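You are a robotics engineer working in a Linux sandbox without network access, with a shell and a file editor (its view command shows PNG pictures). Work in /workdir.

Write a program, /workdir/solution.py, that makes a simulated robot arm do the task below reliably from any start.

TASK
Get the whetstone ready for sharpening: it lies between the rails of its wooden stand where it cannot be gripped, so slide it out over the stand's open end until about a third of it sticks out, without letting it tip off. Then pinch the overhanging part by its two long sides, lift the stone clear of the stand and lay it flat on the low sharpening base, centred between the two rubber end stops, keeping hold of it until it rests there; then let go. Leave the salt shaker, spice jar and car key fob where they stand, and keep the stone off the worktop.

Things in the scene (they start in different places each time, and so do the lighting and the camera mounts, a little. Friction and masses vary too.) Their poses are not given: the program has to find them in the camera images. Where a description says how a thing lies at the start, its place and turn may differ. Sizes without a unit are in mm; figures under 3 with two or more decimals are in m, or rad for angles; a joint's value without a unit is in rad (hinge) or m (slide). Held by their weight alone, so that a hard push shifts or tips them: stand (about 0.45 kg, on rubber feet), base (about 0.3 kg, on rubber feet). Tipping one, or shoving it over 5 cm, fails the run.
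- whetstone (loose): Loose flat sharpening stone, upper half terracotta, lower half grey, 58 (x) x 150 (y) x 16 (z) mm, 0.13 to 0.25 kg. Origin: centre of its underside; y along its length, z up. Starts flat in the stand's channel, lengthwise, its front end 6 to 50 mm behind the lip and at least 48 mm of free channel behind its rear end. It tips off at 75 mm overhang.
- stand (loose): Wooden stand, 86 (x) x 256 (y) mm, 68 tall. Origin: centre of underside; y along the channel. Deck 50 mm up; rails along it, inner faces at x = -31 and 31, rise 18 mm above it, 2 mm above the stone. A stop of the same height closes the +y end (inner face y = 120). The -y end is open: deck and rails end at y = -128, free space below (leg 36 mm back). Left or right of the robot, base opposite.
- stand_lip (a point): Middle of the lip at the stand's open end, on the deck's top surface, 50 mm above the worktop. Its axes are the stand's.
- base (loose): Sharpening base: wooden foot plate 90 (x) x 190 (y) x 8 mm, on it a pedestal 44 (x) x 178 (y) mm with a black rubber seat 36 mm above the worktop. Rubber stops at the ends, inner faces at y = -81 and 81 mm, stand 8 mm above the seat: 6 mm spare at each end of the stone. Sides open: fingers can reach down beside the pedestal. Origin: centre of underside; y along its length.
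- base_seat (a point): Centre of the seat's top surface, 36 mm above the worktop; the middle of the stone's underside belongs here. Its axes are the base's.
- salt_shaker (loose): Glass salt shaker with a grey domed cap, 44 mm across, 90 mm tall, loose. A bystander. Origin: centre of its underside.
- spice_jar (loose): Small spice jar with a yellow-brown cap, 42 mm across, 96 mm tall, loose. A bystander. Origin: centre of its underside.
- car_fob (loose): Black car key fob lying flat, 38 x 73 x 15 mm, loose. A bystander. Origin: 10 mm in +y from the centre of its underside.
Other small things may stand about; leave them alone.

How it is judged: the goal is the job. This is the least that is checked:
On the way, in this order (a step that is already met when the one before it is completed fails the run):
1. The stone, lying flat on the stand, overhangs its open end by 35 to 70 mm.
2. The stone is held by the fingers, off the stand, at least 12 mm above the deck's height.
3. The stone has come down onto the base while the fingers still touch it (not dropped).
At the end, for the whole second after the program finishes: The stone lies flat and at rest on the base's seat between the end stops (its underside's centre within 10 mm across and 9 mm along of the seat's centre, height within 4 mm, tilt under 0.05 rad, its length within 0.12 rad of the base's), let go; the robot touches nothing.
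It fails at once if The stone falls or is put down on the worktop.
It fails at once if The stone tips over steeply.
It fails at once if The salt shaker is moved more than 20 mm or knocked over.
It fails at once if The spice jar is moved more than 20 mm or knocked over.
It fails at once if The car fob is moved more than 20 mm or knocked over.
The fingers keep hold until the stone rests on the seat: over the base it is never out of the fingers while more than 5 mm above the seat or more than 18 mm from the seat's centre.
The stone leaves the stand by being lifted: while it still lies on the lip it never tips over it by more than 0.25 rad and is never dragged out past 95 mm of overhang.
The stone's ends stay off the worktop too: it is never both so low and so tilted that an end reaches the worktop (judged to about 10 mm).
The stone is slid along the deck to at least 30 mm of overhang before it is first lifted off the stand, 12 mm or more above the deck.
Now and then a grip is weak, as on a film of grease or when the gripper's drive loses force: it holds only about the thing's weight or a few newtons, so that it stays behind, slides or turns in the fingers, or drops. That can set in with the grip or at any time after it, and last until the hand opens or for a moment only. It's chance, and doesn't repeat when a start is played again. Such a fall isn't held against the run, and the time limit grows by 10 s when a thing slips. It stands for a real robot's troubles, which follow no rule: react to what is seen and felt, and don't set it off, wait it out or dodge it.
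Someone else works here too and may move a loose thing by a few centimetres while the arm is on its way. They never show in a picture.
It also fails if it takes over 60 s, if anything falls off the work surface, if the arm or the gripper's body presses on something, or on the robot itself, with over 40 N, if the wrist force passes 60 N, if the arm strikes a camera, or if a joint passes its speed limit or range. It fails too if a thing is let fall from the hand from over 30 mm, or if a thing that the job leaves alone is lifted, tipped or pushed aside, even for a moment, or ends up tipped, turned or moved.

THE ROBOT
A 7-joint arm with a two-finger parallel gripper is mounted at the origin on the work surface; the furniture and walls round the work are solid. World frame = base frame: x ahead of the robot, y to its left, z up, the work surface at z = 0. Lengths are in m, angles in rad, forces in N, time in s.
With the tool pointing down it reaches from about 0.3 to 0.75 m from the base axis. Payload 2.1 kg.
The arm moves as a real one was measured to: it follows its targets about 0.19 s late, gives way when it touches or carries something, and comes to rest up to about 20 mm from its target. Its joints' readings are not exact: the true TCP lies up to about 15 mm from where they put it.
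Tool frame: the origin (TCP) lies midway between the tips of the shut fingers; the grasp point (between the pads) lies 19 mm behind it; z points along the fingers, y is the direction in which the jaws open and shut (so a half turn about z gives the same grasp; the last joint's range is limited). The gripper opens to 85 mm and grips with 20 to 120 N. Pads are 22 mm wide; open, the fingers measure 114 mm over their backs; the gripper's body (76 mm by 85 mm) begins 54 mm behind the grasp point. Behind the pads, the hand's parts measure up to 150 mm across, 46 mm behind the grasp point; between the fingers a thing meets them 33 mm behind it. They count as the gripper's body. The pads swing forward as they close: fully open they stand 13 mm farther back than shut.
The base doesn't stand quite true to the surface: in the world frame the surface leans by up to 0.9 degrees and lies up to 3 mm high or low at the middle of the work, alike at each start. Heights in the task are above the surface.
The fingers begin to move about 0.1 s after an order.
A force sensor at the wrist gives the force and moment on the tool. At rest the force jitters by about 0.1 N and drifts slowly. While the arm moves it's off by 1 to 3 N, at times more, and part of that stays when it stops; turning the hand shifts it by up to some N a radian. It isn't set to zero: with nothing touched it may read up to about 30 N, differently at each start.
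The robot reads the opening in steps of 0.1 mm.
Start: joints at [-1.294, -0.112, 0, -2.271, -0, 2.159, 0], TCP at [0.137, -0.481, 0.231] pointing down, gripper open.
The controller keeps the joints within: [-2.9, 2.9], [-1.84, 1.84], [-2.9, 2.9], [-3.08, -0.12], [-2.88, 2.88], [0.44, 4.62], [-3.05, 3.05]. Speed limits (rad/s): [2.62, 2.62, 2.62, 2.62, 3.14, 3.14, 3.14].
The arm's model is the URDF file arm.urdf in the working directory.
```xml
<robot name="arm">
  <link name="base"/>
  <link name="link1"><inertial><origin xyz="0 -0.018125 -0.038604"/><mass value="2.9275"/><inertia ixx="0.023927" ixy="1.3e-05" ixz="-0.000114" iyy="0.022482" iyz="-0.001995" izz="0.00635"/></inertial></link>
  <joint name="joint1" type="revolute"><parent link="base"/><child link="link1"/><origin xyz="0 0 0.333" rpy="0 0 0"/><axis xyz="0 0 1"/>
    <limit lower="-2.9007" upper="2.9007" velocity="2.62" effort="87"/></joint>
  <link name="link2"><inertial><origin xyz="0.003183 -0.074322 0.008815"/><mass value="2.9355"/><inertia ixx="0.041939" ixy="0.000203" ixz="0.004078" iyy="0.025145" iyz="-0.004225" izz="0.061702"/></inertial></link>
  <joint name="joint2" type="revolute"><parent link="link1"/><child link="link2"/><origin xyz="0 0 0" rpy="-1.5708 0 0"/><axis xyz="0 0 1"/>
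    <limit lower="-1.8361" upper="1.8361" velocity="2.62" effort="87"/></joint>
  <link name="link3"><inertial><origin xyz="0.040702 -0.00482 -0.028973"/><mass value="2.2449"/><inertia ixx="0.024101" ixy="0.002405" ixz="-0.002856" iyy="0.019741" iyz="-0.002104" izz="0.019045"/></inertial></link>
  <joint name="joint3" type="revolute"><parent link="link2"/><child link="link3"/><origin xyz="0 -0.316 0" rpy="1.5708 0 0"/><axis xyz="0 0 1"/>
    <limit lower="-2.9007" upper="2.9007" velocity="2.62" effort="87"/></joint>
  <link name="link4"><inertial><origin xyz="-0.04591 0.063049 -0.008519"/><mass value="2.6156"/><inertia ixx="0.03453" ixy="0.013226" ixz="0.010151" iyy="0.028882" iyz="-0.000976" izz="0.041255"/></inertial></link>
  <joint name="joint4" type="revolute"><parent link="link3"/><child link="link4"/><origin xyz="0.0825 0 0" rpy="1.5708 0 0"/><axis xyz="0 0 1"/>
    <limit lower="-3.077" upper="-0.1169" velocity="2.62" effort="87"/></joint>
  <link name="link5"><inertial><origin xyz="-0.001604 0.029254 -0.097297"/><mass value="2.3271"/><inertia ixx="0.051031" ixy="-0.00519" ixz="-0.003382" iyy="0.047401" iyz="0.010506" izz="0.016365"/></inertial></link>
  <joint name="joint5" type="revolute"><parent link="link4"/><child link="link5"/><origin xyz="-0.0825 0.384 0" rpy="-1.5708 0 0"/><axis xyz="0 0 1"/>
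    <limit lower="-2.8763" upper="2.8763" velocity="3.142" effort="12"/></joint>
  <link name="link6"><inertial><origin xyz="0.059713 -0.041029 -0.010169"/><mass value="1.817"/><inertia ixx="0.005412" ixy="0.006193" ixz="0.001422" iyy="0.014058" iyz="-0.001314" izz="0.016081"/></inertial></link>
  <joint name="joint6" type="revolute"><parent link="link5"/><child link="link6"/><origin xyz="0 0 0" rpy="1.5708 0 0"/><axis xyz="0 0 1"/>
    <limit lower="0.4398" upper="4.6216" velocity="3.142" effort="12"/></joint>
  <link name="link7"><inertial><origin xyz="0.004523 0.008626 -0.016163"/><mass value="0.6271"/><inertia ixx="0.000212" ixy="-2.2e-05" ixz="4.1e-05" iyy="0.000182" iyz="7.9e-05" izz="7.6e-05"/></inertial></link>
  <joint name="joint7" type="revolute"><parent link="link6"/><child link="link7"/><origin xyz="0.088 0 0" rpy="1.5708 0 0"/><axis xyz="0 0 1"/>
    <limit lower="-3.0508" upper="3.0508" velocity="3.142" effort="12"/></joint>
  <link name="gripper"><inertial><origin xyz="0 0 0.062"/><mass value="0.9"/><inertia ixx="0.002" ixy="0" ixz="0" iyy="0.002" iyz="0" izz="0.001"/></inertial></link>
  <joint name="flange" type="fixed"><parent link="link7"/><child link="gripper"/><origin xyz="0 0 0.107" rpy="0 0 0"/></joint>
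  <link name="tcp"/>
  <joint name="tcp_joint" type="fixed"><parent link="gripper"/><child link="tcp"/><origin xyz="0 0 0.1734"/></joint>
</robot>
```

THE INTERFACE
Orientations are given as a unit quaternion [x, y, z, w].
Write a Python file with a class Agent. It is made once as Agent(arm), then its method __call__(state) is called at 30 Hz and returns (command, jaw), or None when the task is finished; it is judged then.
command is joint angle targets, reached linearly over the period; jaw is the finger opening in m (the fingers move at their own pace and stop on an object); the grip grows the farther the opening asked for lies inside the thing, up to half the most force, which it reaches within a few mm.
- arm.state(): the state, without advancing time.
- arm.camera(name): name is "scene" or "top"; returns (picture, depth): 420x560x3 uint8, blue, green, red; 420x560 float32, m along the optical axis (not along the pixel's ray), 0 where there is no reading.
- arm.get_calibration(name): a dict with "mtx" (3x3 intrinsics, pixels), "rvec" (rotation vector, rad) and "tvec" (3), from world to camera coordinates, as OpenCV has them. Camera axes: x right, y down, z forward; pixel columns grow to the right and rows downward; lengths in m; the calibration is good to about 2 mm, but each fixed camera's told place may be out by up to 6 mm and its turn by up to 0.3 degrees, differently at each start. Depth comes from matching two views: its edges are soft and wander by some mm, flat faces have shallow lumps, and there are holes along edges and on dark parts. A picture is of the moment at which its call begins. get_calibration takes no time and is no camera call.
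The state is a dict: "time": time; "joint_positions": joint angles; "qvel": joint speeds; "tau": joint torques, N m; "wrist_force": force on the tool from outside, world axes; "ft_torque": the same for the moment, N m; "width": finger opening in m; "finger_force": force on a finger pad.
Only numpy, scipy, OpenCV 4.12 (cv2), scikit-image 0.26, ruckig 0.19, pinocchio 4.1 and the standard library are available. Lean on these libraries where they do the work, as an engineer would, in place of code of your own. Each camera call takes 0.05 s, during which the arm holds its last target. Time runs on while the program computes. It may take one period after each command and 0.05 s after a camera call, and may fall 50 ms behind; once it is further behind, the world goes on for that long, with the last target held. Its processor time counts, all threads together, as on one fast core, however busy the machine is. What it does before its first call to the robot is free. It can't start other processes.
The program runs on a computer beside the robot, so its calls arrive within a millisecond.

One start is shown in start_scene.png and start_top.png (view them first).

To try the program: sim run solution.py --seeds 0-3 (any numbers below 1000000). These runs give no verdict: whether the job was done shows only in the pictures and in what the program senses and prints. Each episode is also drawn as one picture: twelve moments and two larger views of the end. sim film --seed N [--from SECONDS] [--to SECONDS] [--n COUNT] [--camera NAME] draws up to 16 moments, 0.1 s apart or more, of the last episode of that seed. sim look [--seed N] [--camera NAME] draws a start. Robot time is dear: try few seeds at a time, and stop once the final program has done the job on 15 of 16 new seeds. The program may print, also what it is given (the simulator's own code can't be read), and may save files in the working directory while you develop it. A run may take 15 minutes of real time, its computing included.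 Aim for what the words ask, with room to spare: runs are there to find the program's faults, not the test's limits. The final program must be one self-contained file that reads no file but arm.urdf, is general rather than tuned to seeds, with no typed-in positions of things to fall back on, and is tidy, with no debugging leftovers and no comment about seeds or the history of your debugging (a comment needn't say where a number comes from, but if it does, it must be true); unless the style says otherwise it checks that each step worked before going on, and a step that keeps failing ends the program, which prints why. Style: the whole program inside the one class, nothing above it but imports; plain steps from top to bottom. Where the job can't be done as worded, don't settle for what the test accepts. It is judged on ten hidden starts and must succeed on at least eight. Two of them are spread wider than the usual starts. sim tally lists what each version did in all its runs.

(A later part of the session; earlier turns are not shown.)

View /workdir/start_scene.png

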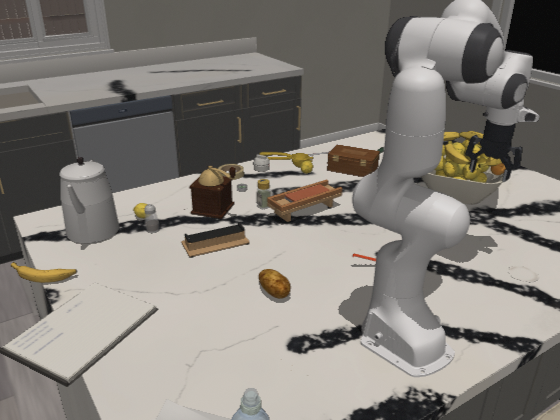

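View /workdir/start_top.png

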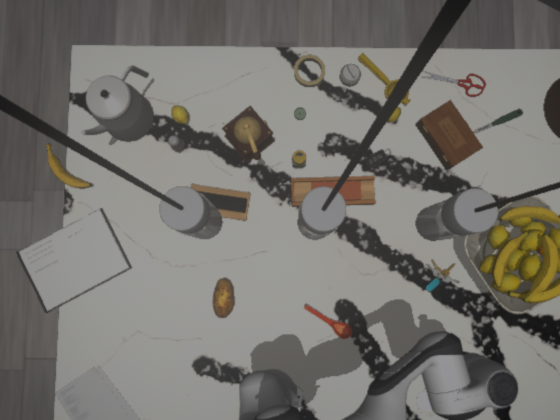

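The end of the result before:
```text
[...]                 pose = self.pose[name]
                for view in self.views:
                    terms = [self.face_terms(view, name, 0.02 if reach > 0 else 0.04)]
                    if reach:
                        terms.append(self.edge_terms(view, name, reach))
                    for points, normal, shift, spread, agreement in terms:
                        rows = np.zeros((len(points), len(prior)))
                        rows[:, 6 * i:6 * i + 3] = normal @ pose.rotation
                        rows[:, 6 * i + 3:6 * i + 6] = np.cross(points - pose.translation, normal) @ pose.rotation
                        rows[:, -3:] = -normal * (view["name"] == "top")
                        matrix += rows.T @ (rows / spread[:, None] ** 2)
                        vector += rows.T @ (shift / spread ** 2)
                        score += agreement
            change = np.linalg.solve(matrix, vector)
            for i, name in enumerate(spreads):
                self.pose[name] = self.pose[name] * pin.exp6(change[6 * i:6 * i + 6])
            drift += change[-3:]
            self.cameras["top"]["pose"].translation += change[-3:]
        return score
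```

```bash
cd /workdir && wc solution.py && sed -n 1,330p solution.py
```

```bash
cd /workdir && sed -n 331,660p solution.py
```

```bash
cd /workdir && sed -n 661,1000p solution.py; cat ed.py
```

```text
 1000  6018 55758 solution.py
from collections import deque

import cv2
import numpy as np
import pinocchio as pin
from scipy.spatial import KDTree


class Agent:
    """Slides the whetstone out over the stand's lip, picks it up there and lays it on the base.

    The steps are generators: every `yield` is one control period. Poses are in the worktop frame,
    which is the scene camera's idea of the world, levelled so that the worktop is z = 0.
    """

    class Setback(Exception):
        """A step did not work."""

    PERIOD = 1 / 30

    # Boxes (x0, x1, y0, y1, z0, z1, material) in mm, in each thing's frame. Material 0 only hides things.
    SHAPES = {
        "stand": [(-43, 43, -128, 128, 38, 50, 1), (-43, -31, -128, 128, 50, 68, 1),
                  (31, 43, -128, 128, 50, 68, 1), (-31, 31, 120, 128, 50, 68, 1)],
        "base": [(-45, 45, -95, 95, 2, 8, 2), (-22, 22, -89, 89, 8, 32, 2), (-22, 22, -89, 89, 32, 36, 3),
                 (-22, 22, -89, -81, 36, 44, 3), (-22, 22, 81, 89, 36, 44, 3)],
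        # In the pictures the stone's terracotta shows as a thinner, slightly lower layer than it measures.
        "stone": [(-29, 29, -75, 75, 0, 11.5, 4), (-29, 29, -75, 75, 11.5, 14.5, 5)],
        "shut tips": [(-11, 11, -7.5, 7.5, -28, -3, 6), (-14, 14, -11, 11, -60, -28, 0)],
        "fingers": [(-15, 15, -42, -27, -45, 0, 0), (-15, 15, 27, 42, -45, 0, 0), (-22, 22, -65, 65, -150, -45, 0)],
    }
    LIP, DECK, RAIL_TOP, SEAT = -0.128, 0.050, 0.068, 0.036
    STONE_WIDTH, STONE_HALF, STONE_TOP = 0.058, 0.075, 0.016
    PAD_HALF, JAW_OPEN = 0.011, 0.085
    OVERHANG = 0.053
    GRIP_FROM_LIP = 0.021
    GRIP_DEPTH = 0.011  # TCP below the stone's underside
    PAD_BEHIND_TCP = 0.021
    JAW_FIRM, JAW_LIGHT = 0.045, 0.0577
    LEAST_GRIP = 30.0
    SPARE = 0.006  # between each end of the centred stone and its stop
    HOVER = 0.058  # the stone's underside, just clear of the end stops

    # How far a guessed pose may be off: x, y, z, roll, pitch, yaw in the thing's frame.
    ON_WORKTOP = (0.02, 0.02, 0.0015, 1e-4, 1e-4, 0.1)
    UNMOVED = (0.002, 0.002, 0.001, 1e-4, 1e-4, 0.004)
    IN_HAND = (0.006, 0.006, 0.0015, 0.004, 0.003, 0.008)
    SLIPPED = (0.006, 0.008, 0.005, 0.05, 0.003, 0.008)
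    FLAT = (0.006, 0.006, 0.001, 0.003, 0.003, 0.03)
    LYING = (0.02, 0.02, 0.003, 0.05, 0.05, 0.1)

    # The arm's servo, identified from its joint torques: springs and dampers at the joints and the flange.
    JOINT_SPRING, FLANGE_SPRING = (40, 30, 50, 25, 35, 25, 10), (400, 400, 400, 15, 15, 15)
    JOINT_DAMPER, FLANGE_DAMPER = (4, 6, 5, 5, 3, 2, 1), (37, 37, 37, 2, 2, 2)
    FRICTION = (1.0, 1.15, 0.8, 0.95, 0.68, 0.85, 0.45)
    ROTOR_INERTIA = (0.2, 0.25, 0.1, 0.1, 0.06, 0.035, 0.035)
    SENSOR_BEHIND_TCP = 0.28

    def __init__(self, arm):
        cv2.setNumThreads(1)
        self.model = pin.buildModelFromUrdf("arm.urdf")
        self.data = self.model.createData()
        self.tcp, self.flange = self.model.getFrameId("tcp"), self.model.getFrameId("gripper")
        self.boxes = {name: np.array(boxes) * ([0.001] * 6 + [1]) for name, boxes in self.SHAPES.items()}
        self.edges = {name: self.sample_edges(boxes) for name, boxes in self.boxes.items()}
        self.cameras, self.pose = {}, {}
        self.arm = arm
        self.state = arm.state()
        self.joints = np.array(self.state["joint_positions"])
        self.recent_joints = deque([self.joints] * 5, maxlen=5)
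        self.recent_loads = deque(maxlen=5)
        self.integral = np.zeros(7)
        self.jaw = self.JAW_OPEN
        self.grip = None  # the stone's pose in the hand, while it is held
        self.pick_place = None  # the hand's pose at the pinch, until the stone is carried off
        self.steps = self.job()

    def __call__(self, state):
        self.state = state
        self.recent_loads.append(np.r_[state["wrist_force"], state["ft_torque"]])
        try:
            next(self.steps)
        except StopIteration:
            return None
        except self.Setback as reason:
            print(f"Giving up: {reason}.")
            return None
        return self.servo(), self.jaw

    # ---------------------------------------------------------------- the job

    def job(self):
        self.survey()
        yield from self.slide_out()
        for attempt in range(5):
            try:
                if attempt:
                    yield from self.recover()
                if self.grip is None:
                    yield from self.pinch()
                    yield from self.lift()
                yield from self.carry()
                yield from self.lay_down()
                yield from self.let_go()
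                yield from self.check_seated()
                print("The stone lies on the base.")
                return
            except self.Setback as reason:
                print(f"Setback: {reason}.")
        raise self.Setback("the stone could not be laid on the base in five tries")

    def slide_out(self):
        """Put the shut fingertips in the channel behind the stone and push it out over the lip."""
        for _ in range(4):
            self.jaw = 0.0
            yield from self.travel(self.behind_stone(0.22))
            yield from self.move(self.behind_stone(0.115))
            yield from self.look_when_still()
            self.find_stone_in_channel()
            self.find_fingertips(height_known=False)
            if (yield from self.enter_channel()):
                yield from self.push()
            else:
                print("The fingertips missed the channel.")
            yield from self.move(self.hand_at_height(0.1))
            if self.overhang() > 0:
                yield from self.move(self.hand_over(self.pose["stand"], self.LIP - self.GRIP_FROM_LIP, 0.1), 0.25)
                self.jaw = self.JAW_OPEN
                yield from self.look_when_still()
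                self.find_stone_in_channel()
                if self.overhang() > self.OVERHANG - 0.01:
                    return
        raise self.Setback("the stone could not be slid out over the lip")

    def enter_channel(self):
        """Feel down for the deck, which also tells how high the fingertips really are."""
        yield from self.move(self.behind_stone(0.08))
        yield from self.wait(0.15)
        touched = yield from self.feel(self.behind_stone(self.DECK - 0.012), 0.022, 2.5)
        error = self.DECK - self.pose["stand"].actInv(self.hand()).translation[2]
        self.note("deck", touched, error * 1e3)
        if not touched or error < -0.01:
            return False
        self.shift_frame([0, 0, error])
        yield from self.move(self.behind_stone(self.DECK + 0.006))
        yield from self.wait(0.15)
        return True

    def push(self):
        stand, end = self.pose["stand"], self.LIP - self.OVERHANG + 2 * self.STONE_HALF + self.PAD_HALF
        if (yield from self.feel(self.hand_over(stand, end, self.DECK + 0.006), 0.05, 5.0)):
            print("The stone jammed in the channel.")
        yield from self.wait(0.1)
        reached = stand.actInv(self.hand()).translation[1]
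        self.pose["stone"] = stand * self.flat_pose(0, reached - self.PAD_HALF - self.STONE_HALF, self.DECK, 0)
        self.note("pushed", self.overhang() * 1e3)
        yield from self.move(self.hand_over(stand, reached + 0.006, self.DECK + 0.009))

    def pinch(self):
        """Come down round the stone with open fingers and shut them on its long sides."""
        if self.stone_in_channel() and self.overhang() < self.OVERHANG - 0.015:
            yield from self.slide_out()
        target = self.grip_pose()
        self.jaw = self.JAW_OPEN
        if np.linalg.norm(self.goal().translation[:2] - target.translation[:2]) > 0.01:
            yield from self.move(self.at_height(target, self.goal().translation[2]))
        yield from self.move(self.at_height(target, target.translation[2] + 0.033))
        yield from self.wait(0.1)
        if (yield from self.feel(target, 0.035, 3.5)):
            raise self.Setback("a finger came down on something")
        yield from self.wait(0.15)
        before, across = self.load(), target.rotation[:, 1]
        for self.jaw in [*np.linspace(0.072, 0.054, 18), *[self.JAW_FIRM] * 10]:
            yield
            # Give way to the finger that touches first, and to the pads as they swing forward.
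            force = (self.load(2) - before)[:3]
            force = across * (force @ across - np.clip(force @ across, -0.5, 0.5)) + [0, 0, max(force[2] - 4, 0)]
            target = self.flat_pose(*0.00015 * force.clip(-4, 4), 0) * target
            self.joints = self.inverse(target)
        self.adopt_grip()
        self.pick_place = self.goal()
        self.note("grip", self.state["width"], self.state["finger_force"], self.load() - before, self.grip)
        self.check_grip()

    def lift(self):
        """Lift just clear of the rails and see that the whole stone has come along."""
        yield from self.move(self.hand_moved([0, 0, 0.022]), 0.035, self.check_grip)
        yield from self.look_when_still(0.15)
        self.check_slip()
        self.track("base")

    def carry(self):
        height = self.carrying_height()
        self.note("carry", height)
        rise = height - self.held_stone().translation[2]
        yield from self.move(self.hand_moved([0, 0, rise]), 0.2, self.check_grip)
        self.pick_place, before, axis = None, self.load(), self.hand().rotation[:, 2]

        def check_free():
            self.check_grip()
            change, tilt = self.load(3) - before, np.linalg.norm(self.hand().rotation[:, 2] - axis)
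            if np.linalg.norm(change[3:]) > 0.45 + 2 * tilt or change[2] > 5 + 4 * tilt:
                raise self.Setback("the stone has struck something")

        yield from self.move(self.over_seat(height), 0.22, check_free)
        yield from self.move(self.over_seat(self.HOVER), 0.2, check_free)

    def lay_down(self):
        """Line the stone up over the seat by sight, lower it between the stops and centre it there by touch."""
        aim = 0.0
        for _ in range(5):
            yield from self.look_when_still()
            off = self.offset_from_seat(6)
            self.note("over base", self.pose["base"].actInv(self.held_stone()))
            if np.hypot(off[0], off[1] - aim) > 0.015:
                yield from self.move(self.over_seat(self.HOVER, aim))
                continue
            yield from self.move(self.over_seat(self.HOVER - 0.006, aim))
            yield from self.wait(0.2)
            before = self.load()
            touched = yield from self.feel(self.over_seat(self.SEAT - 0.01, aim), 0.014, 3.0)
            yield from self.wait(0.1)
            side = np.sign(self.pose["base"].actInv(self.contact_point(self.load(3) - before))[1])
            self.look()
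            off = self.offset_from_seat(2)
            self.note("touchdown", touched, side, off * 1e3)
            if touched and abs(off[0]) < 0.006 and abs(off[1]) < 0.015:
                if (yield from self.centre_between_stops(side, before)):
                    return
                # It came down on that stop, so it is 7 mm or more off: aim away by what the camera fails to see.
                aim = np.clip(off[1] - side * max(0.007, side * off[1]), -0.008, 0.008)
            print("The stone did not come down between the stops.")
            yield from self.move(self.hand_moved([0, 0, 0.014]))
            yield from self.move(self.over_seat(self.HOVER, aim))
        raise self.Setback("the stone does not go between the stops")

    def offset_from_seat(self, reach):
        self.check_slip()
        self.find_held_stone(reach)
        self.track("base")
        return self.pose["base"].actInv(self.held_stone()).translation - [0, 0, self.SEAT]

    def centre_between_stops(self, side, free_load):
        """Feel for the stop at one end, back off from it and set the stone down; says whether a stop was there."""
        along = side * self.pose["base"].rotation[:, 1]
        yield from self.move(self.hand_moved([0, 0, 0.0025]))
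        yield from self.wait(0.3)
        p0 = self.hand().translation
        if not (yield from self.feel(self.hand_moved(along * (2 * self.SPARE + 0.002)), 0.012, 0.8, free_load)):
            return False
        self.note("stop at", (self.hand().translation - p0) @ along * 1e3)
        yield from self.move(self.hand_moved(-along * self.SPARE))
        yield from self.wait(0.2)
        yield from self.feel(self.hand_moved([0, 0, -0.008]), 0.012, 3.0)
        if self.pose["base"].actInv(self.held_stone()).translation[2] > self.SEAT + 0.003:
            # Perhaps only one end is down: in a light grip the stone turns until all of it is.
            self.jaw = self.JAW_LIGHT
            yield from self.wait(0.3)
            yield from self.feel(self.hand_moved([0, 0, -0.012]), 0.012, 4.0)
        return True

    def let_go(self):
        if self.grip is not None:
            self.pose["stone"] = self.held_stone()
        self.grip = self.pick_place = None
        width = self.state["width"]
        for self.jaw in np.linspace(width, min(width + 0.022, self.JAW_OPEN), 12):
            yield
        yield from self.wait(0.25)
        yield from self.move(self.hand_at_height(max(self.goal().translation[2] + 0.02, 0.13)))

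    def check_seated(self):
        yield from self.look_when_still(0.2)
        self.track("base")
        self.pose["stone"] = self.at_height(self.levelled(self.pose["stone"]), self.pose["base"].translation[2] + self.SEAT)
        self.fit({"stone": self.FLAT}, (3, 2, 1, 1))
        seat, agreement = self.pose["base"].actInv(self.pose["stone"]), self.stone_agreement([self.pose["stone"]])[0]
        self.note("final", seat, agreement)
        if np.abs(seat.translation[:2]).max() > 0.008 or abs(seat.rotation[0, 1]) > 0.09 or agreement < -0.1:
            raise self.Setback("the stone is not on the middle of the seat")

    # ---------------------------------------------------------------- when the grip fails

    def stone_in_fingers(self):
        return self.grip is not None and abs(self.state["width"] - self.STONE_WIDTH) < 0.005

    def check_grip(self):
        if not self.stone_in_fingers():
            raise self.Setback("the stone is not between the fingers")
        if self.state["finger_force"] < self.LEAST_GRIP:
            raise self.Setback("the grip has lost its force")

    def check_slip(self):
        if not self.stone_in_fingers() or self.stone_has_slipped():
            raise self.Setback("the stone has slipped in the fingers")

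    def recover(self):
        """Stop, get a badly held stone down gently, and take the hand off it."""
        step = self.recent_joints[-1] - self.recent_joints[-2]
        for share in np.linspace(1, 0, 8)[1:]:
            self.joints = self.joints + share * step
            yield
        if self.stone_in_fingers() and self.pick_place is not None:
            yield from self.feel(self.pick_place, 0.04, 6.0)
        elif (yield from self.look_at_grip()):
            if self.droop()[0] < 0.07 and self.state["finger_force"] > self.LEAST_GRIP:
                return
            yield from self.land_drooping_stone()
        yield from self.let_go()
        self.jaw = 0.0
        yield from self.move(self.hand_at_height(max(self.goal().translation[2], 0.17)))
        yield from self.look_when_still()
        self.track("base")
        self.find_loose_stone()
        self.find_fingertips(height_known=True)

    def look_at_grip(self):
        """See how the stone now sits in the hand and where the base is; says whether the stone is still held."""
        if self.stone_in_fingers():
            yield from self.look_when_still(0.25)
            self.stone_has_slipped()
            self.track("base")
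        return self.stone_in_fingers()

    def droop(self):
        """The held stone's slope, which of its ends is the low one, and where that end's bottom edge is."""
        stone = self.held_stone()
        end = -1 if stone.rotation[2, 1] > 0 else 1
        return np.arctan2(abs(stone.rotation[2, 1]), stone.rotation[2, 2]), end, stone.act(np.array([0, end * self.STONE_HALF, 0]))
```

```text
    def land_drooping_stone(self):
        """Lay the stone on the seat if its low end is there or the grip holds again; else where it is."""
        if (np.abs(self.pose["base"].actInv(self.droop()[2]) - [0, 0, self.SEAT]) < [0.05, 0.13, 0.018]).all():
            yield from self.turn_flat(self.seat_pose())
            return
        slope = self.droop()[0]
        yield from self.move(self.hand_moved([0, 0, 0.018]), 0.05)
        if not (yield from self.look_at_grip()):
            return
        level, (new_slope, end, edge) = self.levelled(self.held_stone()), self.droop()
        below = np.vstack([self.fixtures(), self.clutter, [*edge[:2], 0]])
        resting = edge[2] < below[np.linalg.norm(below[:, :2] - edge[:2], axis=1) < 0.04, 2].max() + 0.015
        if resting and new_slope > slope + 0.08:
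            print("The grip is too weak to carry the stone; laying it down where its end has landed.")
            flat = pin.SE3(level.rotation, edge - end * self.STONE_HALF * level.rotation[:, 1])
            yield from self.turn_flat(flat if edge[2] > 0.015 else self.at_height(flat, 0))
        else:
            yield from self.bring_to_seat()

    def bring_to_seat(self):
        """Hoist the drooping stone clear of things, take it to the base and land its low end on the seat."""
        height = self.goal().translation[2] + max(self.carrying_height() - 0.005 - self.droop()[2][2], 0)
        yield from self.move(self.hand_at_height(height), 0.1)
        yield from self.move(self.at_height(self.pivot_pose(self.seat_pose(), self.droop()[0]), height), 0.15)
        if (yield from self.look_at_grip()):
            down = self.pivot_pose(self.seat_pose(), self.droop()[0])
            yield from self.move(self.at_height(down, down.translation[2] + 0.015), 0.1)
            yield from self.wait(0.15)
            yield from self.feel(down, 0.025, 2.0)
            yield from self.turn_flat(self.seat_pose())

    def turn_flat(self, flat):
        """Swing the hand down about the stone's low end until it lies at `flat`, easing the grip if that resists."""
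        start, before, slope = self.goal(), self.load(), self.droop()[0]
        offset = start.translation - self.pivot_pose(flat, slope).translation
        self.note("pivot", slope, self.droop()[2] * 1e3, offset * 1e3)
        for share in self.ease(0.7 + 1.6 * slope + 15 * np.linalg.norm(offset)):
            pose = self.pivot_pose(flat, (1 - share) * slope)
            left = offset * [(1 - share) ** 2, (1 - share) ** 2, 1 - share]
            self.joints = self.inverse(pin.SE3(self.between(start, pose, share).rotation, pose.translation + left))
            yield
            resistance = np.linalg.norm((self.load(2) - before)[:3])
            if resistance > 15:
                break
            if resistance > 3:
                self.jaw = self.JAW_LIGHT
        else:
            yield from self.wait(0.15)
            yield from self.feel(self.hand_moved([0, 0, -0.006]), 0.015, 2.0)
        self.grip = self.hand().actInv(flat)

    def pivot_pose(self, flat, slope):
        """The upright hand's pose while the stone leans by `slope` on its low end, on its way to lying at `flat`."""
        end = self.droop()[1]
        pad = self.grip.actInv(np.array([0, 0, -self.PAD_BEHIND_TCP]))
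        edge, turn = np.array([0, end * self.STONE_HALF, 0]), pin.rpy.rpyToMatrix(-end * slope, 0, 0)
        clear_of_stop = np.array([0, -end * self.STONE_TOP * np.sin(slope) ** 2, 0])
        place = flat.act(edge + clear_of_stop + turn @ (pad - edge)) - [0, 0, self.PAD_BEHIND_TCP]
        return pin.SE3(self.hand_over(flat, 0, 0).rotation, place)

    def note(self, *a):
        pass

    # ---------------------------------------------------------------- where the hand should go

    @staticmethod
    def flat_pose(x, y, z, yaw):
        return pin.SE3(pin.rpy.rpyToMatrix(0, 0, yaw), np.array([x, y, z], float))

    def levelled(self, pose):
        return self.flat_pose(*pose.translation, np.arctan2(pose.rotation[1, 0], pose.rotation[0, 0]))

    def hand_over(self, thing, along, height):
        """The hand pointing down over a thing's centre line, its jaws opening across the thing."""
        turns = [pin.rpy.rpyToMatrix(np.pi, 0, yaw) for yaw in (-np.pi / 2, np.pi / 2)]
        return self.least_turn([thing * pin.SE3(turn, np.array([0, along, height])) for turn in turns], self.goal())

    def overhang(self):
        return self.LIP + self.STONE_HALF - self.pose["stand"].actInv(self.pose["stone"]).translation[1]

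    def behind_stone(self, height):
        rear = self.LIP - self.overhang() + 2 * self.STONE_HALF
        return self.hand_over(self.pose["stand"], min((rear + 0.120) / 2, rear + 0.03), height)

    def stone_in_channel(self):
        stone = self.pose["stand"].actInv(self.pose["stone"])
        centred = (np.abs(stone.translation - [0, -0.045, self.DECK]) < [0.01, 0.095, 0.008]).all()
        return centred and abs(stone.rotation[1, 1]) > 0.99

    def fixtures(self):
        """Points along the edges of the stand and the base."""
        return np.vstack([self.local(self.pose[name].inverse(), self.edges[name][0]) for name in ("stand", "base")])

    def grip_pose(self):
        """Where to pinch: by the overhang on the stand; elsewhere as near the middle as the fingers have room."""
        if self.stone_in_channel():
            return self.hand_over(self.pose["stand"], self.LIP - self.GRIP_FROM_LIP, self.DECK - self.GRIP_DEPTH)
        stone = self.pose["stone"]
        options = []
        for along in np.array([0, 1, -1, 2, -2, 3, -3, 4, -4]) * 0.015:
            pose = self.hand_over(stone, along, -self.GRIP_DEPTH)
            heights = [0.0]
            for points, strays in ((self.fixtures(), 0), (self.clutter, 12)):
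                x, y, _ = np.abs(self.local(pose, points)).T
                heights += sorted(points[(x < 0.018) & (y > 0.028) & (y < 0.058), 2], reverse=True)[strays:]
            rise = max(max(heights) - 0.001 - pose.translation[2], 0)
            options.append((max(rise, 0.012) + 0.02 * abs(along), self.at_height(pose, pose.translation[2] + rise)))
        cost, pose = min(options, key=lambda option: option[0])
        if cost > 0.02:
            raise self.Setback("there is no room for the fingers beside the stone")
        return pose

    def seat_pose(self, height=SEAT, along=0.0):
        """The held stone's pose on or over the seat, whichever way round takes less turning."""
        poses = [self.pose["base"] * self.flat_pose(0, along, height, yaw) for yaw in (0, np.pi)]
        return self.least_turn(poses, self.levelled(self.held_stone()))

    def over_seat(self, height, along=0.0):
        """The hand's pose that holds the stone level over the seat, its underside at this height."""
        return self.seat_pose(height, along) * self.grip.inverse()

    @staticmethod
    def least_turn(poses, start):
        return max(poses, key=lambda pose: np.trace(start.rotation.T @ pose.rotation))

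    @staticmethod
    def at_height(pose, height):
        return pin.SE3(pose.rotation, np.r_[pose.translation[:2], height])

    def hand_at_height(self, height):
        return self.at_height(self.goal(), height)

    def hand_moved(self, offset):
        return self.flat_pose(*offset, 0) * self.goal()

    def held_stone(self):
        return self.hand() * self.grip

    def carrying_height(self):
        """The height at which the stone and the fingers clear what stands on the way to the base."""
        start, end = self.levelled(self.held_stone()), self.seat_pose()
        on_way = np.zeros(len(self.clutter), bool)
        for share in np.linspace(0, 1, 12):
            on_way |= (np.abs(self.local(self.between(start, end, share), self.clutter)[:, :2]) < [0.06, 0.09]).all(1)
        return np.sort(np.r_[[self.RAIL_TOP] * 20, self.clutter[on_way, 2]])[-20] + 0.02

    # ---------------------------------------------------------------- moving and feeling

    def forward(self, joints):
        pin.framesForwardKinematics(self.model, self.data, joints)
        return self.frame.actInv(self.data.oMf[self.tcp])

    def hand(self):
        return self.forward(np.array(self.state["joint_positions"]))

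    def goal(self):
        return self.forward(self.joints)

    def shift_frame(self, offset):
        """Take in that the hand is really at `offset` from where its joints put it."""
        self.frame = self.frame * self.flat_pose(*offset, 0).inverse()

    def load(self, samples=5):
        """Force and moment on the tool, averaged over the last few periods."""
        return np.mean(list(self.recent_loads)[-samples:], axis=0)

    def fingertip_force(self, load):
        """The force on the fingertips. Its sideways part is read from the moment, which is far less noisy."""
        return np.array([-load[4] / self.SENSOR_BEHIND_TCP, load[3] / self.SENSOR_BEHIND_TCP, load[2]])

    def contact_point(self, load):
        """Where an upward contact force acts, at the height of the fingertips."""
        tip = self.hand().translation
        moment = load[3:] - np.cross([0, 0, -self.SENSOR_BEHIND_TCP], load[:3])
        return tip + np.array([-moment[1], moment[0], 0]) / max(load[2], 1.0)

    def inverse(self, pose):
        """Joint angles for a pose. Joint 3 does the turning where the shoulder would hide the hand from the camera."""
        (x, y, _), camera = pose.translation, self.cameras["scene"]["pose"].translation
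        clear = np.arctan2(camera[1], camera[0]) - 1.85
        swivel = np.clip(np.arctan2(y, x) - clear, -1.1, 0) * np.clip((0.85 - np.hypot(x, y)) / 0.3, 0, 1)
        joints = self.joints + (swivel - self.joints[2]) * np.array([-1, 0, 1, 0, 0, 0, 0])
        for _ in range(60):
            error = pin.log6(self.forward(joints).actInv(pose)).vector
            if np.linalg.norm(error) < 1e-5:
                break
            jacobian = pin.computeFrameJacobian(self.model, self.data, joints, self.tcp, pin.LOCAL)
            jacobian[:, 2] = 0
            step = np.linalg.lstsq(jacobian, error, rcond=1e-4)[0]
            joints += step / max(1, np.abs(step).max() / 0.3)
        margin = np.minimum(joints - self.model.lowerPositionLimit, self.model.upperPositionLimit - joints)
        if np.linalg.norm(error) > 1e-3 or margin.min() < 0.05:
            raise self.Setback(f"the hand cannot reach {pose.translation.round(3)}")
        return joints

    def servo(self):
        """Joint targets that make up for the servo's lag, friction and sag."""
        joints = np.array(self.state["joint_positions"])
        self.recent_joints.append(self.joints)
        plan = np.array(self.recent_joints)
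        speeds = np.diff(plan, axis=0) / self.PERIOD
        acceleration = np.clip((speeds[-1] - speeds[-2]) / self.PERIOD, -8, 8)
        error, speed_error = 0.25 * plan[0] + 0.75 * plan[1] - joints, speeds[0] - self.state["qvel"]
        jacobian = pin.computeFrameJacobian(self.model, self.data, joints, self.flange, pin.LOCAL_WORLD_ALIGNED)
        spring = np.diag(self.JOINT_SPRING) + jacobian.T @ np.diag(self.FLANGE_SPRING) @ jacobian
        damper = np.diag(self.JOINT_DAMPER) + jacobian.T @ np.diag(self.FLANGE_DAMPER) @ jacobian
        inertia = pin.crba(self.model, self.data, joints) + np.diag(self.ROTOR_INERTIA)
        self.integral = np.clip(self.integral + 2.0 * self.PERIOD * spring @ error, -2.5, 2.5)
        torque = (1.2 * inertia @ acceleration + damper @ (speeds[-1] + 0.6 * speed_error) + self.integral
                  + 0.85 * np.multiply(self.FRICTION, np.tanh((speeds[-1] + 4 * error) / 0.007)))
        return self.joints + 0.5 * error + np.linalg.solve(spring, torque)

    def wait(self, seconds):
        for _ in range(round(seconds / self.PERIOD)):
            yield

    def ease(self, seconds):
        u = np.linspace(0, 1, int(seconds / self.PERIOD) + 2)[1:]
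        return u ** 3 * (10 - 15 * u + 6 * u * u)

    def between(self, start, end, share):
        turn = pin.exp3(share * pin.log3(start.rotation.T @ end.rotation))
        return pin.SE3(start.rotation @ turn, start.translation + share * (end.translation - start.translation))

    def travel(self, pose):
        """A long move, straight in joint space."""
        start, end = self.joints, self.inverse(pose)
        for share in self.ease(0.7 + 0.7 * np.abs(end - start).max()):
            self.joints = start + share * (end - start)
            yield

    def move(self, pose, speed=0.2, check=lambda: None):
        """A straight move of the hand, with a check made in every period."""
        start, before = self.goal(), self.load()
        step = start.actInv(pose)
        size = max(np.linalg.norm(step.translation), 0.2 * np.linalg.norm(pin.log3(step.rotation)))
        swing = np.abs(self.inverse(pose) - self.joints).max()
        for share in self.ease(max(size / speed, 0.2 + 2.6 * np.sqrt(size), 1.6 * swing)):
            self.joints = self.inverse(self.between(start, pose, share))
            yield
            check()
            if (before - self.load(2))[:3] @ (pose.translation - start.translation) > 10 * max(size, 0.005):
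                raise self.Setback("the hand has run into something")

    def feel(self, pose, speed, limit, free_load=None):
        """Move slowly until the wrist feels `limit` newtons against the motion; says whether it did."""
        start, before = self.goal(), self.load() if free_load is None else free_load
        way = pose.translation - start.translation
        length, done, pace, lag = max(np.linalg.norm(way), 1e-6), 0.0, 0.0, 4
        while lag:
            pace = min(speed, pace + 0.15 * self.PERIOD, np.sqrt(0.2 * (length - done)))
            done = min(length, done + pace * self.PERIOD)
            lag -= done == length
            self.joints = self.inverse(self.between(start, pose, done / length))
            yield
            if -self.fingertip_force(self.load(2) - before) @ way / length > limit:
                done = (self.hand().translation - start.translation) @ way / length
                self.joints = self.inverse(self.between(start, pose, done / length))
                self.recent_joints.extend([self.joints] * 5)
                return True
        return False

    # ---------------------------------------------------------------- finding the things

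    def survey(self):
        """Find the stand, the base and the stone, and bring the two cameras into line on them."""
        self.look()
        self.frame = self.cameras["scene"]["worktop"]
        for name in ("stand", "base"):
            self.pose[name] = self.detect(name)
        local = self.local(self.pose["stand"], self.points)
        middle = (np.abs(local - [0, 0, 0.066]) < [0.018, 0.02, 0.012]).all(1)
        if middle.sum() < 10:
            raise self.Setback("no stone is seen on the stand")
        self.stone_hue = np.median(self.hsv[middle, 0])
        self.pose["stone"] = self.pose["stand"] * self.flat_pose(0, self.stone_along(-0.06, 0.06), self.DECK, 0)
        self.fit({"stand": self.ON_WORKTOP, "base": self.ON_WORKTOP}, align=True)
        self.gather_points()
        # The stone starts nearer the open end; where that is too close to call, the stop decides.
        closed_end = -self.stone_along(-0.06, 0.06)
        if abs(closed_end) < 0.015:
            x, y, z = self.local(self.pose["stand"], self.points).T
            closed_end = y[(np.abs(x) < 0.02) & (np.abs(np.abs(y) - 0.124) < 0.008) & (np.abs(z - 0.068) < 0.007)].sum()
        if closed_end < 0:
            self.pose["stand"] = self.pose["stand"] * self.flat_pose(0, 0, 0, np.pi)
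        self.pose["stone"] = self.pose["stand"] * self.flat_pose(0, self.stone_along(-0.06, 0.06), self.DECK, 0)
        self.fit({"stand": self.ON_WORKTOP, "base": self.ON_WORKTOP}, align=True)
        others = (self.points[:, 2] > 0.013) & (self.points[:, 2] < 0.25)
        for name in ("stand", "base"):
            size = self.boxes[name][0, [1, 3]] + 0.015
            others &= (np.abs(self.local(self.pose[name], self.points)[:, :2]) > size).any(1)
        self.clutter = self.points[others]

    def detect(self, name, near=None):
        """A rough pose of the stand or the base, from heights and colours in plan view."""
        z, (hue, saturation, value) = self.points[:, 2], self.hsv.T
        wooden = (hue < 50) & (saturation > 0.2) & (value > 0.15)
        if name == "stand":
            size, on, neutral = (0.086, 0.256), (z > 0.035) & (z < 0.078) & wooden, z > 0.08
        else:
            size, on = (0.044, 0.178), (z > 0.026) & (z < 0.05) & (value < 0.5) & (saturation < 0.4)
            neutral = (z > 0.055) | ((z > 0.012) & wooden)
        counts = on | ~neutral
        share, pose = self.match(self.points[counts], on[counts], *size, near)
        if share < 0.12 and near is None:
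            raise self.Setback(f"the {name} is not seen")
        return pose

    def track(self, name):
        """Refresh the pose of the stand or the base, which someone may have moved."""
        known, rough = self.pose[name], self.detect(name, self.pose[name])
        score = self.fit({name: self.UNMOVED}, (3, 2, 1, 1))
        stayed = self.pose[name]
        self.note("track", name, stayed, score)
        if np.abs(pin.log6(known.actInv(rough)).vector / [1, 1, 1, 10, 10, 10]).max() > 0.006:
            self.pose[name] = rough
            other = self.fit({name: self.ON_WORKTOP})
            self.note("   alt", self.pose[name], other)
            if other < score + 0.05 * abs(score) + 20:
                self.pose[name] = stayed

    def stone_along(self, low, high):
        """Where along the stand's centre line the stone's terracotta top is seen."""
        x, y = np.meshgrid(np.linspace(-0.016, 0.016, 5), np.arange(low - self.STONE_HALF, high + self.STONE_HALF, 0.001))
        strip = np.dstack([x, y, np.full_like(x, self.DECK + self.STONE_TOP)]).reshape(-1, 3)
        strip, votes, length = self.local(self.pose["stand"].inverse(), strip), 0, round(2000 * self.STONE_HALF)
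        for view in self.views:
            pixels, depth = self.project(view, strip)
            seen = self.sample(view["depth"], pixels[None], cv2.INTER_NEAREST)[0]
            hidden = (seen < depth - 0.025) & (seen > 0)
```

```text
            stony = self.terracotta(self.sample(view["picture"], pixels[None]))[0]
            profile = ((2 * stony - 1) * ~hidden).reshape(x.shape).sum(1)
            # Seen aslant, the end face towards the camera adds a strip of terracotta.
            sight = self.pose["stand"].actInv(view["pose"].translation)
            end_face = round(5 * sight[1] / sight[2])
            totals = np.r_[0, np.cumsum(profile)]
            start = np.arange(len(totals) - length)
            votes += totals.take(start + length + max(end_face, 0), mode="clip") - totals.take(start + min(end_face, 0), mode="clip")
        return low + 0.001 * np.argmax(votes)

    def find_stone_in_channel(self):
        self.track("stand")
        self.pose["stone"] = self.pose["stand"] * self.flat_pose(0, self.stone_along(-0.135, 0.045), self.DECK, 0)
        self.note("overhang", self.overhang() * 1e3)

    def stone_agreement(self, poses):
        """For each pose, the share of the stone's top that is seen there, less the share seen not to be."""
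        x, y = np.meshgrid(np.linspace(-0.02, 0.02, 4), np.linspace(-0.069, 0.069, 16))
        top = np.c_[x.ravel(), y.ravel(), np.full(x.size, self.STONE_TOP), np.ones(x.size)]
        points = np.einsum("nij,kj->nki", np.array([pose.homogeneous[:3] for pose in poses]), top)
        total = 0
        for view in self.views:
            pixels, depth = self.project(view, points.reshape(-1, 3))
            pixels = pixels.reshape(len(poses), -1, 2)
            seen = self.sample(view["depth"], pixels, cv2.INTER_NEAREST)
            error, stony = seen - depth.reshape(seen.shape), self.terracotta(self.sample(view["picture"], pixels))
            total = total + ((1.4 * stony - 0.4) * np.exp(-(error / 0.012) ** 2) - (error > 0.018)).mean(1)
        return total

    def adopt_grip(self):
        """Take the stone's seen pose as its pose in the hand. The pads centre it, so a sideways offset is the arm's."""
        hand = self.hand()
        self.shift_frame(hand.rotation[:, 1] * hand.actInv(self.pose["stone"]).translation[1])
        self.grip = self.hand().actInv(self.pose["stone"])

    def stone_has_slipped(self):
        """Look whether the stone has turned about the pads or fallen out, and if so update its pose in the hand."""
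        hand, pad = self.hand(), np.array([0, 0, -self.PAD_BEHIND_TCP])
        self.pose["stone"], pinched = self.held_stone(), self.grip.actInv(pad)
        # The pads may have slid to any nearby place on the stone's side.
        places = [np.array([0, along, height]) for along in pinched[1] + np.arange(-5, 6) * 0.007
                  for height in np.arange(-1, 5) * 0.006 if abs(along) < self.STONE_HALF + 0.005]
        angles = np.arange(-27, 28) * 0.06
        turns = [self.grip.rotation @ pin.rpy.rpyToMatrix(angle, 0, 0) for angle in angles]
        poses = [hand * pin.SE3(turn, pad - turn @ place) for turn in turns for place in places]
        agreement = self.stone_agreement(poses)
        unturned = agreement.reshape(len(angles), -1)[np.abs(angles) < 0.01].max()
        self.note("slip?", unturned, agreement.max(), self.held_stone().actInv(poses[agreement.argmax()]))
        if unturned < -0.15 and agreement.max() < 0.15:
            self.grip = None
            return True
        if agreement.max() < max(1.15 * unturned, unturned + 0.05, 0.08):
            return False
        self.pose["fingers"], self.pose["stone"] = hand, poses[agreement.argmax()]
        self.fit({"stone": self.SLIPPED}, (4, 3, 2, 1, 1))
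        del self.pose["fingers"]
        self.note("slipped", self.held_stone().actInv(self.pose["stone"]))
        if abs(self.held_stone().actInv(self.pose["stone"]).rotation[2, 1]) < 0.09:
            return False
        self.adopt_grip()
        return True

    def find_held_stone(self, reach):
        """Correct the arm's idea of where it holds the stone, which may be off by `reach` pixels."""
        self.pose["fingers"], self.pose["stone"] = self.hand(), self.held_stone()
        self.fit({"stone": self.IN_HAND}, (reach, 3, 2, 1, 1))
        del self.pose["fingers"]
        self.note("held", self.held_stone().actInv(self.pose["stone"]))
        self.shift_frame(self.pose["stone"].translation - self.held_stone().translation)
        self.grip = self.hand().actInv(self.pose["stone"])

    def find_loose_stone(self):
        """Find the stone where it was left, or else wherever it has fallen."""
        self.track("stand")
        low = self.points[:, 2] < 0.11
        points, on = self.points[low], self.terracotta(self.colours[low][None])[0] > 0.5
        on[on] = KDTree(self.clutter[:, :2]).query(points[on, :2])[0] > 0.006
        rough = self.match(points, on, self.STONE_WIDTH, 2 * self.STONE_HALF)[1]
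        face = self.local(rough, points[on])
        face = face[(np.abs(face[:, :2]) < [0.024, 0.07]).all(1)]
        last = self.levelled(self.pose["stone"])
        guesses, results = [last], []
        if len(face) > 30:
            side, slope, top = self.fit_plane(face)
            guesses.append(rough * pin.SE3(pin.exp3(np.arctan([slope, -side, 0])), np.array([0, 0, top - self.STONE_TOP])))
        for self.pose["stone"] in guesses:
            self.fit({"stone": self.LYING}, (4, 3, 2, 1, 1))
            results.append(self.pose["stone"])
        agreement = self.stone_agreement(results)
        self.note("loose", *results, agreement * 100)
        if agreement.max() < 0.15:
            self.pose["stone"] = last
            raise self.Setback("the stone is not to be seen lying face up")
        self.pose["stone"] = results[-1] if agreement[-1] > 1.1 * agreement[0] + 0.03 else results[0]
        if self.stone_in_channel():
            self.find_stone_in_channel()
        elif (np.abs(self.pose["stone"].rotation[2, :2]) < [0.1, 0.045]).all():
            level = self.levelled(self.pose["stone"])
            self.pose["stone"] = level if level.translation[2] > 0.006 else self.at_height(level, 0)

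    def find_fingertips(self, height_known):
        """Find the shut fingertips in the scene picture and correct the arm's idea of where they are."""
        hand, view = self.hand(), self.views[0]
        cloud = cv2.transform(view["rays"] * view["depth"][..., None], view["pose"].homogeneous[:3])
        near = (np.abs(cloud - hand.translation - [0, 0, 0.01]) < 0.04).all(2)
        near = cv2.morphologyEx(near.astype(np.uint8), cv2.MORPH_OPEN, np.ones((2, 2))) > 0
        if near.sum() < 15:
            raise self.Setback("the fingertips are not seen")
        rows, columns = np.nonzero(near)
        tip, pads = rows > rows.max() - 4, rows > rows.max() - 8
        depth = np.percentile(view["depth"][near][pads], 35) + 0.014
        camera, ray = view["pose"].translation, view["pose"].rotation @ view["rays"][rows.max() - 1, int(columns[tip].mean())]
        lowest = camera + ray * ((hand.translation[2] - camera[2]) / ray[2] if height_known else depth)
        view["outline"] = np.where(view["depth"] == 0, 0.5, view["depth"] < depth + 0.03).astype(np.float32)
        self.pose["shut tips"] = pin.SE3(hand.rotation, lowest)
        score = self.fit({"shut tips": (0.012, 0.012, 0.002 if height_known else 0.012, 1e-4, 1e-4, 1e-4)}, (3, 2, 1, 1))
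        offset = self.pose.pop("shut tips").translation - hand.translation
        self.note("tips", offset * 1e3, score, (lowest - hand.translation - offset) * 1e3)
        self.shift_frame(offset)

    # ---------------------------------------------------------------- pictures

    def look_when_still(self, seconds=0.3):
        yield from self.wait(seconds)
        self.look()

    def look(self):
        self.views = []
        for name in ("scene", "top"):
            pictures, depths = map(np.array, zip(*[self.arm.camera(name) for _ in range(2)]))
            picture = pictures.mean(0, dtype=np.float32)
            depth = depths.sum(0) / np.maximum((depths > 0).sum(0), 1).astype(np.float32)
            if name not in self.cameras:
                self.cameras[name] = self.level_camera(name, picture, depth)
            self.views.append(dict(self.cameras[name], picture=picture / self.cameras[name]["white"], depth=depth))
        self.state = self.arm.state()
        self.gather_points()

    def level_camera(self, name, picture, depth):
        """A camera's pose over the worktop plane as it measures it, and the worktop's colour as its white."""
        calibration = self.arm.get_calibration(name)
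        lens = np.array(calibration["mtx"])
        pose = pin.SE3(cv2.Rodrigues(np.array(calibration["rvec"]))[0], np.ravel(calibration["tvec"])).inverse()
        v, u = np.indices(depth.shape)
        rays = (np.dstack([u, v, np.ones_like(u)]) @ np.linalg.inv(lens).T).astype(np.float32)
        points, middle = self.local(pose.inverse(), rays * depth[..., None]), np.array([0.5, 0, 0])
        near = (np.abs(points - middle) < [0.25, 0.45, 0.025]).all(-1)
        plane = self.fit_plane(points[near] - middle)
        turn = pin.exp3(np.array([plane[1], -plane[0], 0]))
        worktop = pin.SE3(turn, middle + [0, 0, plane[2]] - turn @ middle)
        white = np.percentile(picture[near], 70, axis=0).astype(np.float32)
        return dict(name=name, lens=lens, rays=rays, pose=worktop.actInv(pose), worktop=worktop, white=white)

    @staticmethod
    def fit_plane(points):
        """a, b and c of the plane z = a x + b y + c that most of the points lie in."""
        terms, flat = points * [1, 1, 0] + [0, 0, 1], np.ones(len(points), bool)
        for band in (0.012, 0.008, 0.006, 0.006):
            plane = np.linalg.lstsq(terms[flat], points[flat, 2], rcond=None)[0]
            flat = np.abs(terms @ plane - points[:, 2]) < band
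        return plane

    def gather_points(self):
        """Both cameras' points low over the work area, with their colours."""
        points, colours = [], []
        for view in self.views:
            cloud = cv2.transform(view["rays"] * view["depth"][..., None], view["pose"].homogeneous[:3])
            keep = cv2.inRange(cloud, (0.05, -0.75, -0.015), (0.95, 0.75, 0.3)) > 0
            # Right beside something much nearer, readings float in mid-air.
            nearest = cv2.erode(np.where(view["depth"] > 0, view["depth"], np.float32(9)), np.ones((5, 5)))
            keep &= view["depth"] < nearest + 0.15
            points.append(cloud[keep])
            colours.append(view["picture"][keep])
        self.points, self.colours = np.vstack(points), np.vstack(colours)
        self.hsv = cv2.cvtColor(self.colours[None], cv2.COLOR_BGR2HSV)[0]

    def terracotta(self, picture):
        """How much like the stone's top each pixel is, from 0 to 1."""
        hsv = cv2.cvtColor(picture, cv2.COLOR_BGR2HSV)
        like = np.clip((self.stone_hue + 7 - hsv[..., 0]) / 4, 0, 1) * np.clip(10 * hsv[..., 1] - 1.6, 0, 1)
        return (like * (hsv[..., 2] > 0.12)).astype(np.float32)

    @staticmethod
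    def local(pose, points):
        return (points - pose.translation) @ pose.rotation

    def project(self, view, points):
        local = self.local(view["pose"], points)
        return (local @ view["lens"].T)[:, :2] / local[:, 2:], local[:, 2]

    @staticmethod
    def sample(image, pixels, how=cv2.INTER_LINEAR):
        return cv2.remap(image, pixels.astype(np.float32), None, how)

    def match(self, points, on, width, length, near=None):
        """The rectangle within reach that best covers the points that are `on` the thing and avoids the others."""
        cell = 0.005
        if near is None:
            low, shape, yaws = np.array([0.05, -0.75]), (180, 300), np.arange(-18, 18) * np.pi / 36
        else:
            low, shape = near.translation[:2] - 45 * cell, (90, 90)
            yaws = pin.rpy.matrixToRpy(near.rotation)[2] + np.arange(-6, 7) * 0.07
        cells = np.floor((points[:, :2] - low) / cell + 0.5).astype(int)
        keep = ((cells >= 0) & (cells < shape)).all(1)
        index, total = np.ravel_multi_index(cells[keep].T, shape), np.prod(shape)
        pro, contra = 4 * np.bincount(index, on[keep], total), np.bincount(index, ~on[keep], total)
        plan = (pro - contra) / np.maximum(pro + contra, 1)
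        plan = plan.reshape(shape).astype(np.float32)
        places = np.dstack(np.indices(shape)) * cell + low
        reachable = (np.linalg.norm(places, axis=2) < 0.8).astype(np.uint8)
        half = int(np.hypot(width, length) / 2 / cell) + 5
        x, y = np.mgrid[-half:half + 1, -half:half + 1] * cell
        results = []
        for yaw in yaws:
            across, along = x * np.cos(yaw) + y * np.sin(yaw), y * np.cos(yaw) - x * np.sin(yaw)
            outside = np.maximum(np.abs(across) - width / 2, np.abs(along) - length / 2)
            inside = np.clip(0.5 - outside / cell, 0, 1).astype(np.float32)
            rim = (np.abs(outside - 0.015) < 0.01).astype(np.float32)
            score = (cv2.filter2D(plan, -1, inside, borderType=cv2.BORDER_CONSTANT)
                     - cv2.filter2D(np.maximum(plan, 0), -1, rim, borderType=cv2.BORDER_CONSTANT))
            _, best, _, (column, row) = cv2.minMaxLoc(score, reachable)
            results.append((best / inside.sum(), self.flat_pose(*places[row, column], 0, yaw)))
        return max(results, key=lambda result: result[0])

    # ---------------------------------------------------------------- fitting the box models to the pictures

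    @staticmethod
    def sample_edges(boxes):
        """Points every 5 mm along the boxes' edges, and the edges' directions there."""
        points, directions = [], []
        for box in boxes[boxes[:, 6] > 0]:
            span = box[:6].reshape(3, 2)
            for axis in range(3):
                along = np.linspace(*span[axis], int(np.ptp(span[axis]) / 0.005) + 2)[1:-1]
                points += [np.roll([s, a, b], axis) for s in along for a in span[axis - 2] for b in span[axis - 1]]
                directions += [np.eye(3)[axis]] * 4 * len(along)
        return np.array(points), np.array(directions)

    def cast(self, view, pixels):
        """Depth, face normal and material of the modelled surface seen at each pixel, and the pixel's ray."""
        rays = np.c_[pixels, np.ones(len(pixels))] @ (view["pose"].rotation @ np.linalg.inv(view["lens"])).T
        depth, normal, material = np.full(len(rays), 9.0), np.zeros((len(rays), 3)), np.full(len(rays), -1)
        for name, pose in self.pose.items():
            origin, slowness = pose.actInv(view["pose"].translation), 1 / (pose.rotation.T @ rays.T + 1e-12)
            for box in self.boxes[name]:
                a, b = (box[0:6:2] - origin)[:, None] * slowness, (box[1:6:2] - origin)[:, None] * slowness
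                entry = np.minimum(a, b)
                near = entry.max(0)
                hit = (near < np.maximum(a, b).min(0)) & (near < depth)
                depth[hit], material[hit], normal[hit] = near[hit], box[6], pose.rotation.T[entry[:, hit].argmax(0)]
        return depth, normal, material, rays

    def face_terms(self, view, name, reach):
        """Points on a thing's faces, their normals, the measured shifts along these and their spreads; and a score."""
        outline = self.project(view, self.local(self.pose[name].inverse(), self.edges[name][0]))[0]
        low, high = np.clip([outline.min(0) - 2, outline.max(0) + 3], 0, np.array(view["depth"].shape[::-1]) - 1).astype(int)
        grid = np.mgrid[low[0]:high[0] + 1:2, low[1]:high[1] + 1:2]
        pixels = grid.reshape(2, -1).T
        depth, normal, material, rays = self.cast(view, pixels)
        error = view["depth"][pixels[:, 1], pixels[:, 0]] - depth
        own = np.isin(material, self.boxes[name][:, 6]) & (material > 0)
        score = 2 * (np.abs(error[own]) < 0.01).sum() - 4 * (error[own] > 0.025).sum()
        # Measured depth is smeared across steps, and its lumps do not average out below a few mm.
        steps = cv2.morphologyEx(depth.reshape(grid.shape[1:]), cv2.MORPH_GRADIENT, np.ones((3, 3))).ravel()
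        keep = own & (steps < 0.04) & (np.abs(error) < reach)
        slope, error = (normal * rays).sum(1)[keep], error[keep]
        spread = 0.002 * np.sqrt(keep.sum() + 4) * np.maximum(np.abs(slope), 0.5) * np.hypot(1, error / 0.012)
        return view["pose"].translation + rays[keep] * depth[keep, None], normal[keep], error * slope, spread, score

    def edge_terms(self, view, name, reach):
        """The same for its visible edges, matched together to picture edges up to `reach` pixels away."""
        points, directions = self.edges[name]
        points, directions = self.local(self.pose[name].inverse(), points), directions @ self.pose[name].rotation.T
        pixels, depth = self.project(view, points)
        normal = np.cross(points - view["pose"].translation, directions)
        normal /= np.linalg.norm(normal, axis=1, keepdims=True)
        step = self.project(view, points + 0.001 * normal)[0] - pixels
        pixel_size = 0.001 / np.linalg.norm(step, axis=1)
        step *= 1000 * pixel_size[:, None]
        (depth_a, normal_a, material_a, _), (depth_b, normal_b, material_b, _) = (
            self.cast(view, pixels + side * step) for side in (-0.1, 0.1))
        keep = (material_a != material_b) | (np.abs(normal_a - normal_b).sum(1) > 0.5) | (np.abs(depth_a - depth_b) > 0.01)
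        keep &= (np.maximum(depth_a, depth_b) > depth - 0.002) & (material_a != 0) & (material_b != 0)
        seen = self.sample(view["depth"], pixels[:, None] + step[:, None] * [[-2], [0], [2]], cv2.INTER_NEAREST)
        keep &= seen.any(1) & ~((seen > 0) & (seen < depth[:, None] - 0.05)).any(1)
        if keep.sum() < 10:
            return points[:0], normal[:0], depth[:0], depth[:0], 0
        step, offsets = step[keep], np.arange(-40, 41) / 4
        across = pixels[keep, None] + step[:, None] * offsets[:, None]
        profile = self.sample(view["picture"], across)
        contrast = np.sqrt(np.linalg.norm(np.roll(profile, 3, 1) - np.roll(profile, -3, 1), axis=2))
        # An edge of the stone's terracotta or of the fingertips counts most where that really ends.
        if name in ("stone", "shut tips"):
            material, cue = (5, self.terracotta(profile)) if name == "stone" else (6, self.sample(view["outline"], across))
            side = (material_a[keep] == material) * 1 - (material_b[keep] == material)
            ending = np.maximum(side[:, None] * (np.roll(cue, 5, 1) - np.roll(cue, -5, 1)), 0)
            contrast = 0.3 * (contrast + 1) * ending + 0.2 * contrast
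        shifts = np.mgrid[-reach:reach + 0.1:0.5, -reach:reach + 0.1:0.5].reshape(2, -1)
        votes = np.take_along_axis(contrast, np.round(4 * step @ shifts).astype(int) + 40, 1).mean(0)
        agreed = step @ shifts[:, (votes - 0.001 * (shifts ** 2).sum(0)).argmax()]
        peak = (contrast >= np.roll(contrast, 1, 1)) & (contrast >= np.roll(contrast, -1, 1))
        merit = contrast * peak * np.exp(-((offsets - agreed[:, None]) / 1.5) ** 2)
        shift, strength = offsets[merit.argmax(1)], merit.max(1) + 1e-6
        spread = 0.0012 * np.hypot(1, 0.5 / strength) * np.hypot(1, 1.5 * (shift - agreed))
        # Edges tell direction, not distance: a thing's apparent size is too coarse a measure of that.
        sight = points.mean(0) - view["pose"].translation
        normal -= np.outer(normal @ sight, sight) / (sight @ sight)
        return points[keep], normal[keep], shift * pixel_size[keep], spread, 2 * contrast[:, 40].sum()

    def fit(self, spreads, schedule=(0, 0, 4, 3, 2, 1, 1), align=False):
        """Refine the named things' poses by Gauss-Newton steps, and with `align` the top camera's place too.

        `schedule` gives each step's reach for edges (0: depth only). Returns how well the pictures agree.
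        """
        start = {name: self.pose[name] for name in spreads}
        prior = np.concatenate([*spreads.values(), [0.008 if align else 1e-5] * 2, [1e-5]]) ** -2.0
        drift = np.zeros(3)
        for reach in schedule:
            moved = [pin.log6(start[name].actInv(self.pose[name])).vector for name in spreads]
            matrix, vector, score = np.diag(prior), -prior * np.concatenate(moved + [drift]), 0
            for i, name in enumerate(spreads):
                pose = self.pose[name]
                for view in self.views:
                    terms = [self.face_terms(view, name, 0.02 if reach > 0 else 0.04)]
                    if reach:
                        terms.append(self.edge_terms(view, name, reach))
                    for points, normal, shift, spread, agreement in terms:
                        rows = np.zeros((len(points), len(prior)))
                        rows[:, 6 * i:6 * i + 3] = normal @ pose.rotation
                        rows[:, 6 * i + 3:6 * i + 6] = np.cross(points - pose.translation, normal) @ pose.rotation
                        rows[:, -3:] = -normal * (view["name"] == "top")
                        matrix += rows.T @ (rows / spread[:, None] ** 2)
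                        vector += rows.T @ (shift / spread ** 2)
                        score += agreement
            change = np.linalg.solve(matrix, vector)
            for i, name in enumerate(spreads):
                self.pose[name] = self.pose[name] * pin.exp6(change[6 * i:6 * i + 6])
            drift += change[-3:]
            self.cameras["top"]["pose"].translation += change[-3:]
        return score
s=open('solution.py').read()
def sub(a,b,new):
    global s
    i=s.index(a);j=s.index(b,i);s=s[:i]+new+s[j:]
def rep(a,b):
    global s
    assert a in s,a
    s=s.replace(a,b)
def save(): open('solution.py','w').write(s)
```

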